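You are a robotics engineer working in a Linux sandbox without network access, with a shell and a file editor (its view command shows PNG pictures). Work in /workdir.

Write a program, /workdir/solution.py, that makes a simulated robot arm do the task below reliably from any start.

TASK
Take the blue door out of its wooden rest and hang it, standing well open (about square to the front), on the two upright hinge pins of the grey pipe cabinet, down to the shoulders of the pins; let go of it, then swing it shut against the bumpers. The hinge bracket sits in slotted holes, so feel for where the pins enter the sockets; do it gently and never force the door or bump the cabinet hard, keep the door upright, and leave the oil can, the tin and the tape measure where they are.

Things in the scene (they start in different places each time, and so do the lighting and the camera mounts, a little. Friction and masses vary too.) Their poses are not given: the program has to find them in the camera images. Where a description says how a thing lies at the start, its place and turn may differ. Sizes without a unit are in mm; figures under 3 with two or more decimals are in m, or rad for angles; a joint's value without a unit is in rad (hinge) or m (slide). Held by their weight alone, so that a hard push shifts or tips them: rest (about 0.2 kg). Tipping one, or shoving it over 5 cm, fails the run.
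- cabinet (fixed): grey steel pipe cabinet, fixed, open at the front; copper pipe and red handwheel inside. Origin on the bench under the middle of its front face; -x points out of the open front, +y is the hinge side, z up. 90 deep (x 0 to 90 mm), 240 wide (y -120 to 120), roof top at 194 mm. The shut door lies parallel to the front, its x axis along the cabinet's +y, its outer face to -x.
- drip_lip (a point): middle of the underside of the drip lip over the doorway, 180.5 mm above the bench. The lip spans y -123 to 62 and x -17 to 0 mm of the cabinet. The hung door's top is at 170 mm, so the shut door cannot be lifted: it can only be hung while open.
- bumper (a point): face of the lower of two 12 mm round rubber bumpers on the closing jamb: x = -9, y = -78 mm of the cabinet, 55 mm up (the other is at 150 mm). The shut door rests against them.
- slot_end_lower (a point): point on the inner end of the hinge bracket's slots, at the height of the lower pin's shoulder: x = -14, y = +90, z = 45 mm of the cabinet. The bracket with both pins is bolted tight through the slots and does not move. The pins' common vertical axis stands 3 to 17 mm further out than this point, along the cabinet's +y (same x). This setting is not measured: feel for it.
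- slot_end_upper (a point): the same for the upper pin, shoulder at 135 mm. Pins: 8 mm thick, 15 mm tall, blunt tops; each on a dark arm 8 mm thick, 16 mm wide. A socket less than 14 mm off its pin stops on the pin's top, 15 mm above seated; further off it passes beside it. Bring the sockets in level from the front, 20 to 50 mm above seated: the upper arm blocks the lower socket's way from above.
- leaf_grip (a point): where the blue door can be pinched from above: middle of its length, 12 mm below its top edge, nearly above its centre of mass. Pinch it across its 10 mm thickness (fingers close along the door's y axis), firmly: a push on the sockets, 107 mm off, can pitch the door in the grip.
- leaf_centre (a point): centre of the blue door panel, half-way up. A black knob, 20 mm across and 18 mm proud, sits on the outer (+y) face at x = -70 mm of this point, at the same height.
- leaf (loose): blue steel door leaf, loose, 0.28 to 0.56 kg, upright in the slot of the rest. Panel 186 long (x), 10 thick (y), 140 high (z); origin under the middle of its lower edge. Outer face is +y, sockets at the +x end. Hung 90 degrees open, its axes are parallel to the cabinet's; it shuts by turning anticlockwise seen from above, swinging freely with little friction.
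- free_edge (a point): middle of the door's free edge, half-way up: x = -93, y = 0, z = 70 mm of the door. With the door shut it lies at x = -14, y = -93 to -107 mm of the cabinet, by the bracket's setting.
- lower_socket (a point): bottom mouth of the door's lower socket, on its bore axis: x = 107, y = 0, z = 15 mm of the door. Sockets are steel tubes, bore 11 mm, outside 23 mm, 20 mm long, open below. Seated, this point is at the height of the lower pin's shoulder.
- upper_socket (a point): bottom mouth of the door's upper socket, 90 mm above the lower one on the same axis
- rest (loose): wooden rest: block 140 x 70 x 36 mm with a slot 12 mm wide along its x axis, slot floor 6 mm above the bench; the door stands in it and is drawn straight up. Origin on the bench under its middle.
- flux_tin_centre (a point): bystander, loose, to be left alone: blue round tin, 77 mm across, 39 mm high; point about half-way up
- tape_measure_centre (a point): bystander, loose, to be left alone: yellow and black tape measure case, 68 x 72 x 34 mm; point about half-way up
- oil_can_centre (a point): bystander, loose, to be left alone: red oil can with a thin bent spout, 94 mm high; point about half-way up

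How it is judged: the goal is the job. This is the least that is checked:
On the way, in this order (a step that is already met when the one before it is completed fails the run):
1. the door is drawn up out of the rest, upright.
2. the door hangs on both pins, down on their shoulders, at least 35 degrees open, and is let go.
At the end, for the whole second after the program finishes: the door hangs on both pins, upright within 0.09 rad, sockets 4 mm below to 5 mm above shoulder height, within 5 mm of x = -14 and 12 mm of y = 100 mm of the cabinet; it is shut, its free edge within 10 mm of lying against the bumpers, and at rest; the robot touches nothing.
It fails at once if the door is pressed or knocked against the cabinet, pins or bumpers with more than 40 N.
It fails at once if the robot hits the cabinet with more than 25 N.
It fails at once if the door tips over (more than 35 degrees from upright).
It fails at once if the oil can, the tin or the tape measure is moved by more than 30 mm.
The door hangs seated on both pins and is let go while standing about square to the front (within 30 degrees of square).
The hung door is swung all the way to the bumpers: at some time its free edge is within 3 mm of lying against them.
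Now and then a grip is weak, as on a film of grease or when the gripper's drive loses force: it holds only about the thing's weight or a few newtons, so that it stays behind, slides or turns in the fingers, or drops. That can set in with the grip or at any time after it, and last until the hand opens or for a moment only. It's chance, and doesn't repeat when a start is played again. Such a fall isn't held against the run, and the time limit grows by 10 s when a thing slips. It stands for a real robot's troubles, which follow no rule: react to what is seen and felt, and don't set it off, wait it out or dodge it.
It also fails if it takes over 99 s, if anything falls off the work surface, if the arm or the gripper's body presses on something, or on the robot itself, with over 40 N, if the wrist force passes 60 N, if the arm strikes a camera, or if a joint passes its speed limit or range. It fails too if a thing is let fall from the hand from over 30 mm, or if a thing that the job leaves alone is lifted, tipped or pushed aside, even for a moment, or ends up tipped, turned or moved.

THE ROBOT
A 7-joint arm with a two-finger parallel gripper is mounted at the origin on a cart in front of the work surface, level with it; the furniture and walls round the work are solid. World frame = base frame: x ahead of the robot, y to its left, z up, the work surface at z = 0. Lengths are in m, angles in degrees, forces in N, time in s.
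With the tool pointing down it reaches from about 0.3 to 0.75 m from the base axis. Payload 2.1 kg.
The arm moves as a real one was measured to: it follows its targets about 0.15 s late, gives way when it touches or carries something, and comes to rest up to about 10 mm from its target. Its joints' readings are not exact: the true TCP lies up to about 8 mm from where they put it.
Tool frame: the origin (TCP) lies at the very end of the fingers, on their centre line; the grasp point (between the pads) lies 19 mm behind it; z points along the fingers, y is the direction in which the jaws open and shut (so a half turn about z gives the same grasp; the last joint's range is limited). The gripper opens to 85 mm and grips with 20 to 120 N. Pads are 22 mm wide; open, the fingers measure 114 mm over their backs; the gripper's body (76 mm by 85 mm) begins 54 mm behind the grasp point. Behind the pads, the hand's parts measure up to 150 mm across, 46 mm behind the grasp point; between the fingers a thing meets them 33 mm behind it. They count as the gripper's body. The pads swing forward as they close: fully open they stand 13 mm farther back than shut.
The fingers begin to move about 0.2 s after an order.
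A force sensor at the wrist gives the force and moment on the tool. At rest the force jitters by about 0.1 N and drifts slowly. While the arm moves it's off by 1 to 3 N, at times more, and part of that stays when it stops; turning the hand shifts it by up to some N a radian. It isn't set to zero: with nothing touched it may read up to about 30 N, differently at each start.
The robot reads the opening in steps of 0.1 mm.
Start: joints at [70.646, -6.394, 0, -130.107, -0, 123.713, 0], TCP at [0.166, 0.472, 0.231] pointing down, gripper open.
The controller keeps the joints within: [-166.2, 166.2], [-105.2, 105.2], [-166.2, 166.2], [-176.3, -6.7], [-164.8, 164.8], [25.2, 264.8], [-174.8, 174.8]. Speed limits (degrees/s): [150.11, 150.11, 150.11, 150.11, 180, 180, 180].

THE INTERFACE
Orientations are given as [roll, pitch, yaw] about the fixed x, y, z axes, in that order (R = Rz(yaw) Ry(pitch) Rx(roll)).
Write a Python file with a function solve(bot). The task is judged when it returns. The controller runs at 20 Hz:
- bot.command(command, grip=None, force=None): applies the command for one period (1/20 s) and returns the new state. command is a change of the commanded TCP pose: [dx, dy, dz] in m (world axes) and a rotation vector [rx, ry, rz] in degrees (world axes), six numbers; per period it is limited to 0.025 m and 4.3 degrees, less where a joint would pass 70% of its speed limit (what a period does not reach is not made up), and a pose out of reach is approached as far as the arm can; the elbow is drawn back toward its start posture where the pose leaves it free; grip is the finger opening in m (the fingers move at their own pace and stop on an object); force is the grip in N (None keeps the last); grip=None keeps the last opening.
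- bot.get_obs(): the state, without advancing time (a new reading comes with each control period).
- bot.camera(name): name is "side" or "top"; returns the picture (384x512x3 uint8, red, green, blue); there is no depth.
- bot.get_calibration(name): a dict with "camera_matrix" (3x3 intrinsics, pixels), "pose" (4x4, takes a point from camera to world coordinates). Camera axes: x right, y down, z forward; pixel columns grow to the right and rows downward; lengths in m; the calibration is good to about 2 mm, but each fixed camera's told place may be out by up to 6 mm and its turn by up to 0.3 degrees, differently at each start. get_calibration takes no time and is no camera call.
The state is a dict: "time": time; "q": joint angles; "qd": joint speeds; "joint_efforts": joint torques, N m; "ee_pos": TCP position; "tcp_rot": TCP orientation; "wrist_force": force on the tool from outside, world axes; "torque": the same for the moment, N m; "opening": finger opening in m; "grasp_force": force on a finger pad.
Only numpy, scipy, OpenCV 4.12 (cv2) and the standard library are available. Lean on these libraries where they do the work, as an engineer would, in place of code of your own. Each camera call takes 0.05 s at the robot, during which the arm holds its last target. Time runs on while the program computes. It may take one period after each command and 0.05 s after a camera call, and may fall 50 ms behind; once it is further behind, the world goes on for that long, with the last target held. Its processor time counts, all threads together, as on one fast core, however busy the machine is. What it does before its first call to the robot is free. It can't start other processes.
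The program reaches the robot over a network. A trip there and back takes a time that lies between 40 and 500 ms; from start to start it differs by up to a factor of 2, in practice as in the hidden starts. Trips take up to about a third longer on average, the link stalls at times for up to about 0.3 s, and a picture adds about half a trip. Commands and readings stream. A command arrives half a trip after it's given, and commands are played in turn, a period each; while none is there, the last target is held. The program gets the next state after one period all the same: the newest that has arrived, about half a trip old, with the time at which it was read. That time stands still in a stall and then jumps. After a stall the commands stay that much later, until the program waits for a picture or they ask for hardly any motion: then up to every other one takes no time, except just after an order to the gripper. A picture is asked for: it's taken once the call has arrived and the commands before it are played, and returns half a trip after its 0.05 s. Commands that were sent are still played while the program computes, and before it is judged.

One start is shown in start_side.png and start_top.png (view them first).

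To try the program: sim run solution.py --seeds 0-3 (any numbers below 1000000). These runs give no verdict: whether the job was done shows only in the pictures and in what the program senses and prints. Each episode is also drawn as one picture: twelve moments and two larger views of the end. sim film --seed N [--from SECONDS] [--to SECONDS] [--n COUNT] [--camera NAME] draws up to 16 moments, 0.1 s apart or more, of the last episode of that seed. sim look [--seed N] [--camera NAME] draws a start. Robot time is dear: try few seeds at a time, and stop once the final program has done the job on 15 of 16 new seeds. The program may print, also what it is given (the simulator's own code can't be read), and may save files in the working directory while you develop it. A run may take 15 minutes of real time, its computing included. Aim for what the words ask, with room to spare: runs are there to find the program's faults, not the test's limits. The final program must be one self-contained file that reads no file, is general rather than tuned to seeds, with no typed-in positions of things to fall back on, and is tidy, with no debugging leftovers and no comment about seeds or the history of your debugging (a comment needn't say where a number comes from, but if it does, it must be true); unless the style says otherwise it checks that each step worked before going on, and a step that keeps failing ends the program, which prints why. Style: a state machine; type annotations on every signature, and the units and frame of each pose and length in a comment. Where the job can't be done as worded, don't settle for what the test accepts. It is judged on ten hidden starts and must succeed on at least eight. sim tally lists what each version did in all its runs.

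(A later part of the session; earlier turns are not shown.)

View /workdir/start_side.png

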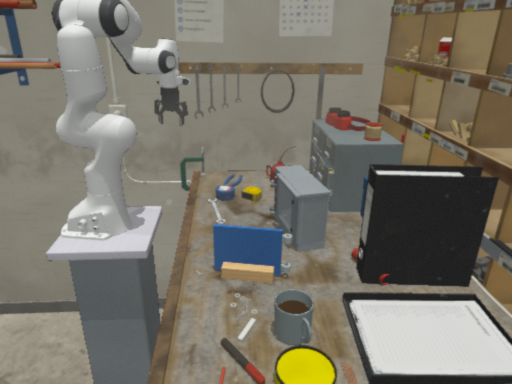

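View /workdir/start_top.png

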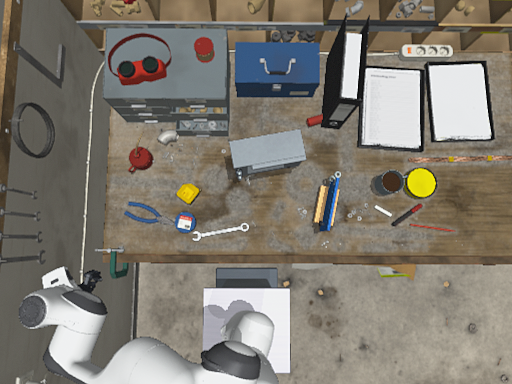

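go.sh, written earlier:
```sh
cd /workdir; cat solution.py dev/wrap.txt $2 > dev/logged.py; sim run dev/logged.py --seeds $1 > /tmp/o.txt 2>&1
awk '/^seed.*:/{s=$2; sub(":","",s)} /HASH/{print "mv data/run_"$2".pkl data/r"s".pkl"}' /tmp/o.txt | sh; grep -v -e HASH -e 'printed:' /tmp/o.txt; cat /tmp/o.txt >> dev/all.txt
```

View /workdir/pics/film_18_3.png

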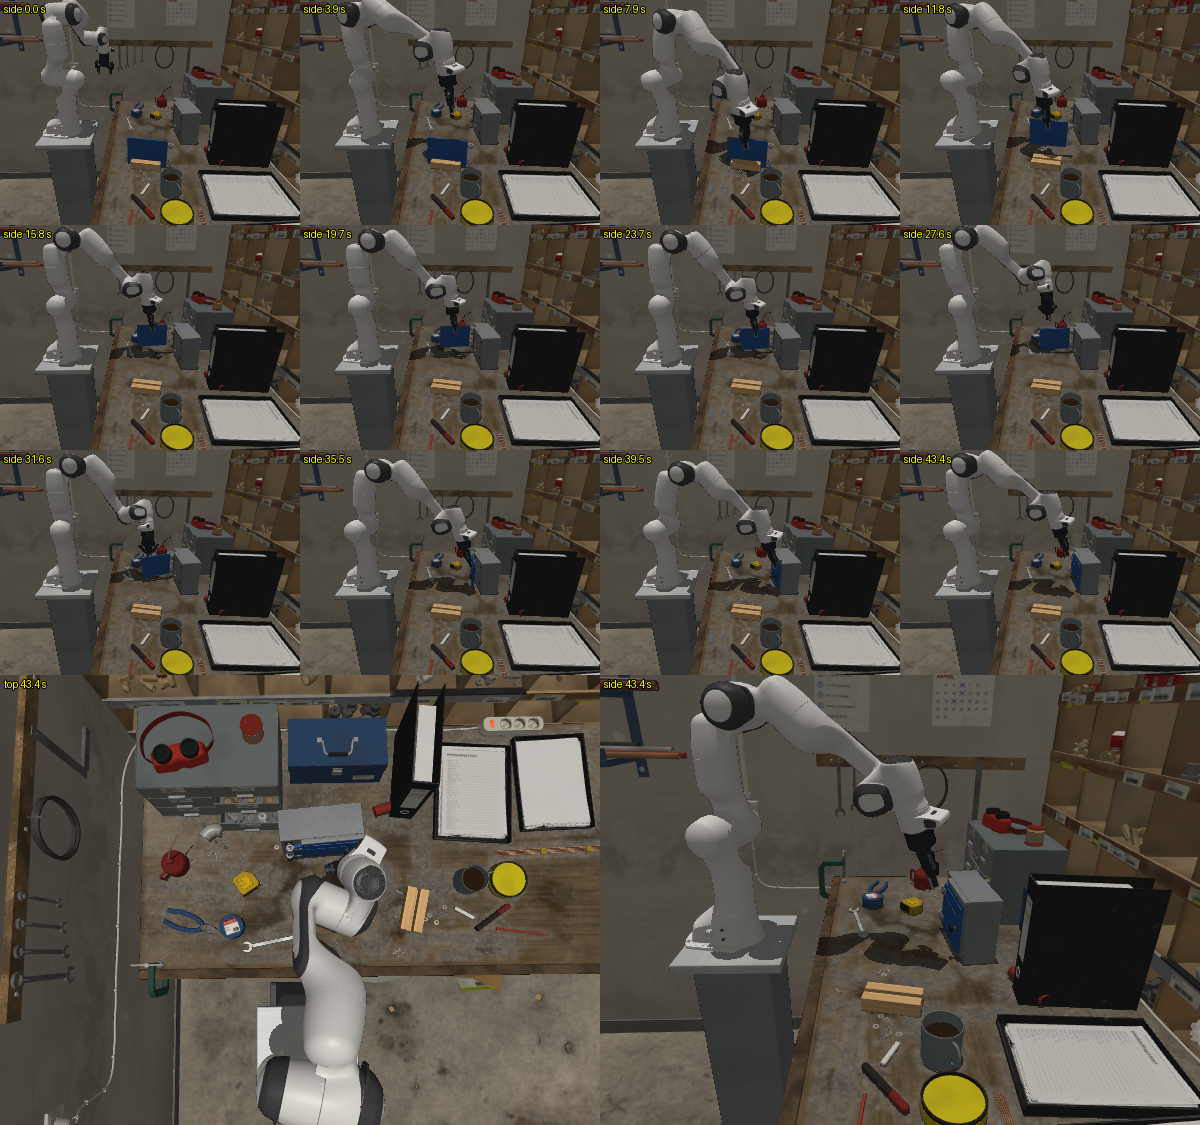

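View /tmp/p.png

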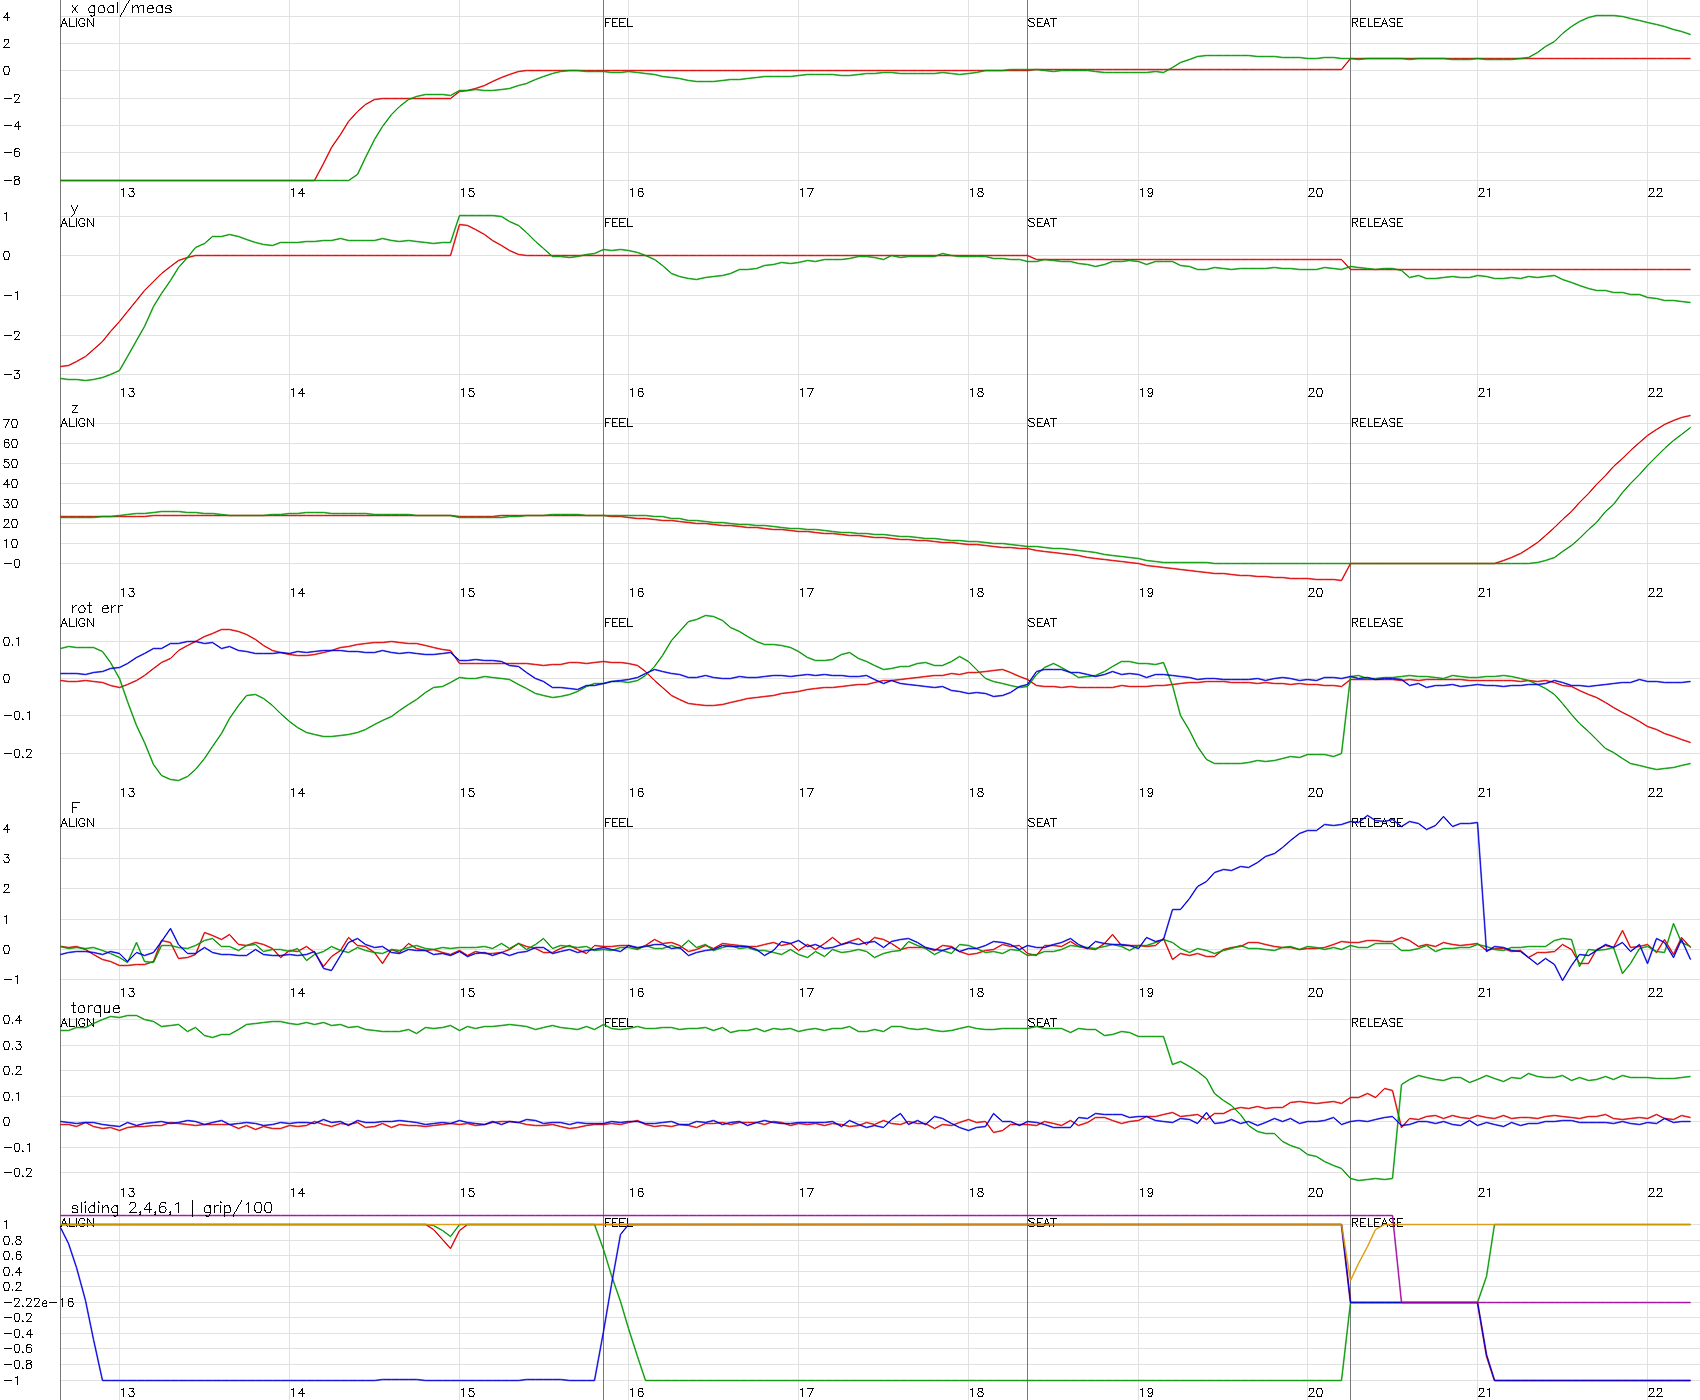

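```bash
cd /workdir; sh dev/go.sh 0-2; sh dev/go.sh 4-6
```

```text
seed 0: ran (43.1 s, 0.61 s of it while the program computed)
  peaks (forces smoothed over 0.04 s; joint_speed as a share of its limit): {'wrist_N': 8.0, 'joint_speed': 0.38}
      0.0 s  SURVEY
      0.0 s  the door will be hung 64 degrees open
      3.7 s  GRASP
      7.8 s  LIFT
      9.7 s  DBG weight 4.68
      9.7 s  DBG change [ 0.6  5.6 -0.4] pitch -0.26 ring [ 133. -320.   30.] tilt 0.34
      9.7 s  CARRY
     14.8 s  DBG change [ 0.4 -2.   3.2] pitch 0.06 ring [-43.5  -2.1  27.3] tilt 0.12
     14.8 s  ALIGN
     17.4 s  DBG change [-0.   0.  -1.1] pitch -0.00 ring [-1.4  0.3 23.4] tilt 0.17
     18.9 s  FEEL
     21.4 s  DBG entered angle 0.0 [ 0.   0.  98.9] tops []
     21.4 s  SEAT
     23.3 s  DBG seat True off [ 0.2 -0.6  2.5] tilt 0.54 arm [ 0.4 -0.2  1. ] F [0.  0.  4.5]
     23.3 s  RELEASE
     25.8 s  DBG opening 62.0 ring [ -1.8   0.  155. ]
     25.8 s  SHUT
     38.2 s  DBG shut pressed 5 cmd -5.8 tcp [ -10.4 -143.7  140.1] F [-5.   3.   2.8]
     40.9 s  INSPECT
     41.2 s  DBG final opening -0.8
     41.2 s  the door is hung and shut
seed 1: ran (43.78 s, 0.52 s of it while the program computed)
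  peaks (forces smoothed over 0.04 s; joint_speed as a share of its limit): {'wrist_N': 6.34, 'joint_speed': 0.34}
      0.0 s  SURVEY
      0.0 s  the door will be hung 90 degrees open
      3.6 s  GRASP
      7.8 s  LIFT
      9.7 s  DBG weight 4.85
      9.7 s  DBG change [-0.3  8.  -0.7] pitch -0.21 ring [  80.7 -285.1   29.4] tilt 0.24
      9.7 s  CARRY
     14.6 s  DBG change [ 0.9 -2.   3.2] pitch -0.39 ring [-44.9  -2.8  27. ] tilt 0.41
     14.6 s  ALIGN
     17.3 s  DBG change [-1.  -0.4 -1.3] pitch -0.04 ring [-2.9 -0.3 22.5] tilt 0.19
     18.6 s  FEEL
     21.0 s  DBG entered angle 0.0 [-0.1  0.1 98.9] tops []
     21.0 s  SEAT
     23.1 s  DBG seat True off [ 0.6 -0.2  2. ] tilt 0.55 arm [ 0.6 -0.2  1. ] F [0.  0.1 4.8]
     23.1 s  RELEASE
     25.6 s  DBG opening 85.0 ring [ -2.4  -0.  155. ]
     25.6 s  SHUT
     39.0 s  DBG shut pressed 5 cmd -4.8 tcp [ -10.4 -143.7  140.2] F [-5.1 -3.5  2.6]
     41.6 s  INSPECT
     41.9 s  DBG final opening -0.5
     41.9 s  the door is hung and shut
seed 2: ran (45.73 s, 0.52 s of it while the program computed)
  peaks (forces smoothed over 0.04 s; joint_speed as a share of its limit): {'wrist_N': 7.21, 'joint_speed': 0.35}
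      0.0 s  SURVEY
      0.0 s  the door will be hung 90 degrees open
      3.8 s  GRASP
      8.0 s  LIFT
      9.9 s  DBG weight 5.07
      9.9 s  DBG change [ 0.3  7.6 -0.8] pitch -0.49 ring [ -17.1 -393.2   29.5] tilt 0.54
      9.9 s  CARRY
     14.3 s  DBG change [-1.2 -3.6  1.1] pitch 0.27 ring [-46.1  -3.7  24.8] tilt 0.29
     14.3 s  ALIGN
     17.1 s  DBG change [-0.7  0.4  0.3] pitch 0.05 ring [-2.5 -0.2 24.6] tilt 0.04
     19.9 s  FEEL
     22.5 s  DBG entered angle 0.0 [-0.1  0.1 98.8] tops []
     22.5 s  SEAT
     24.4 s  DBG seat True off [1.7 0.4 3. ] tilt 0.71 arm [0.5 0.4 1.3] F [-0.2  0.1  5.2]
     24.4 s  RELEASE
     26.9 s  DBG opening 93.8 ring None
     26.9 s  SHUT
     40.9 s  DBG shut pressed 5 cmd -5.1 tcp [ -12.4 -144.7  140.4] F [-5.9  0.   2.8]
     43.5 s  INSPECT
     43.9 s  DBG final opening -0.8
     43.9 s  the door is hung and shut
seed 0 drawn, picture: /workdir/pics/film_21_0.png
seed 1 drawn, picture: /workdir/pics/film_21_1.png
seed 2 drawn, picture: /workdir/pics/film_21_2.png
3 run
seed 4: ran (44.86 s, 0.56 s of it while the program computed)
  peaks (forces smoothed over 0.04 s; joint_speed as a share of its limit): {'wrist_N': 6.06, 'joint_speed': 0.37}
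      0.0 s  SURVEY
      0.0 s  the door will be hung 90 degrees open
      3.7 s  GRASP
      8.8 s  LIFT
     10.7 s  DBG weight 4.79
     10.7 s  DBG change [-0.4  2.  -0.3] pitch -0.10 ring [ -15.6 -315.5   29.4] tilt 0.34
     10.7 s  CARRY
     14.7 s  DBG change [ 1.2 -3.2  2.4] pitch -0.03 ring [-43.9  -3.1  26.2] tilt 0.07
     14.7 s  ALIGN
     17.4 s  DBG change [-0.1  0.4 -0.8] pitch 0.04 ring [-2.1  0.1 23. ] tilt 0.07
     18.9 s  FEEL
     21.5 s  DBG entered angle 0.0 [-0.2  0.1 98.7] tops []
     21.5 s  SEAT
     23.5 s  DBG seat True off [-0.1 -0.7  3.5] tilt 0.76 arm [0.4 0.1 1.4] F [0.1 0.1 4.6]
     23.5 s  RELEASE
     26.0 s  DBG opening 84.5 ring [ -1.2  -0.4 155. ]
     26.0 s  SHUT
     39.9 s  DBG shut pressed 5 cmd -7.3 tcp [  -5.3 -144.6  140.2] F [-6.4 -0.2  2. ]
     42.5 s  INSPECT
     42.8 s  DBG final opening -1.0
     42.8 s  the door is hung and shut
seed 5: ran (42.84 s, 0.64 s of it while the program computed)
  peaks (forces smoothed over 0.04 s; joint_speed as a share of its limit): {'wrist_N': 5.17, 'joint_speed': 0.4}
      0.0 s  SURVEY
      0.0 s  the door will be hung 90 degrees open
      3.8 s  GRASP
      8.0 s  LIFT
      9.9 s  DBG weight 3.33
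      9.9 s  DBG change [ 0.3  4.8 -0.4] pitch -0.31 ring [ -32.8 -202.5   32. ] tilt 0.57
      9.9 s  CARRY
     13.0 s  DBG change [-1.1 -3.6  1.4] pitch -0.00 ring [-46.3  -3.6  25. ] tilt 0.12
     13.0 s  ALIGN
     15.7 s  DBG change [-0.2  0.4 -0.8] pitch -0.03 ring [-2.1  0.9 23.4] tilt 0.12
     17.1 s  FEEL
     19.5 s  DBG entered angle 0.0 [-0.1 -0.2 98.8] tops []
     19.5 s  SEAT
     21.2 s  DBG seat True off [ 0.4 -1.   2.5] tilt 0.65 arm [ 0.5 -0.2  1.1] F [ 0.2 -0.1  3.6]
     21.2 s  RELEASE
     23.6 s  DBG opening 96.8 ring [ -1.6  -0.  155. ]
     23.6 s  SHUT
     38.1 s  DBG shut pressed 5 cmd -6.5 tcp [  -7.5 -144.7  140.1] F [-5.4  1.2  1.8]
     40.8 s  INSPECT
     41.1 s  DBG final opening -1.0
     41.1 s  the door is hung and shut
seed 6: ran (43.53 s, 0.56 s of it while the program computed)
  peaks (forces smoothed over 0.04 s; joint_speed as a share of its limit): {'wrist_N': 8.52, 'joint_speed': 0.38}
      0.0 s  SURVEY
      0.0 s  the door will be hung 90 degrees open
      4.0 s  GRASP
      8.0 s  LIFT
      9.9 s  DBG weight 2.98
      9.9 s  DBG change [1.1 5.2 0.4] pitch -0.41 ring [ -57.6 -425.7   33.7] tilt 0.72
      9.9 s  CARRY
     13.9 s  DBG change [-2.8 -2.8  0. ] pitch 0.21 ring [-47.8  -3.5  24. ] tilt 0.27
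     13.9 s  ALIGN
     16.6 s  DBG change [ 0.2  0.4 -0.5] pitch -0.13 ring [-1.6  0.6 23.9] tilt 0.17
     18.0 s  FEEL
     20.8 s  DBG entered angle 0.0 [-0.  -0.  98.8] tops []
     20.8 s  SEAT
     22.2 s  DBG seat True off [0.  0.1 2. ] tilt 0.92 arm [0.8 0.1 0.8] F [-0.4  0.2  3.4]
     22.2 s  RELEASE
     24.8 s  DBG opening 92.3 ring [ -2.8   0.8 155. ]
     24.8 s  SHUT
     38.8 s  DBG shut pressed 5 cmd -5.8 tcp [ -12.1 -144.4  140.2] F [-6.   1.3  3.3]
     41.4 s  INSPECT
     41.7 s  DBG final opening -1.0
     41.7 s  the door is hung and shut
seed 4 drawn, picture: /workdir/pics/film_24_4.png
seed 5 drawn, picture: /workdir/pics/film_24_5.png
seed 6 drawn, picture: /workdir/pics/film_24_6.png
3 run
```

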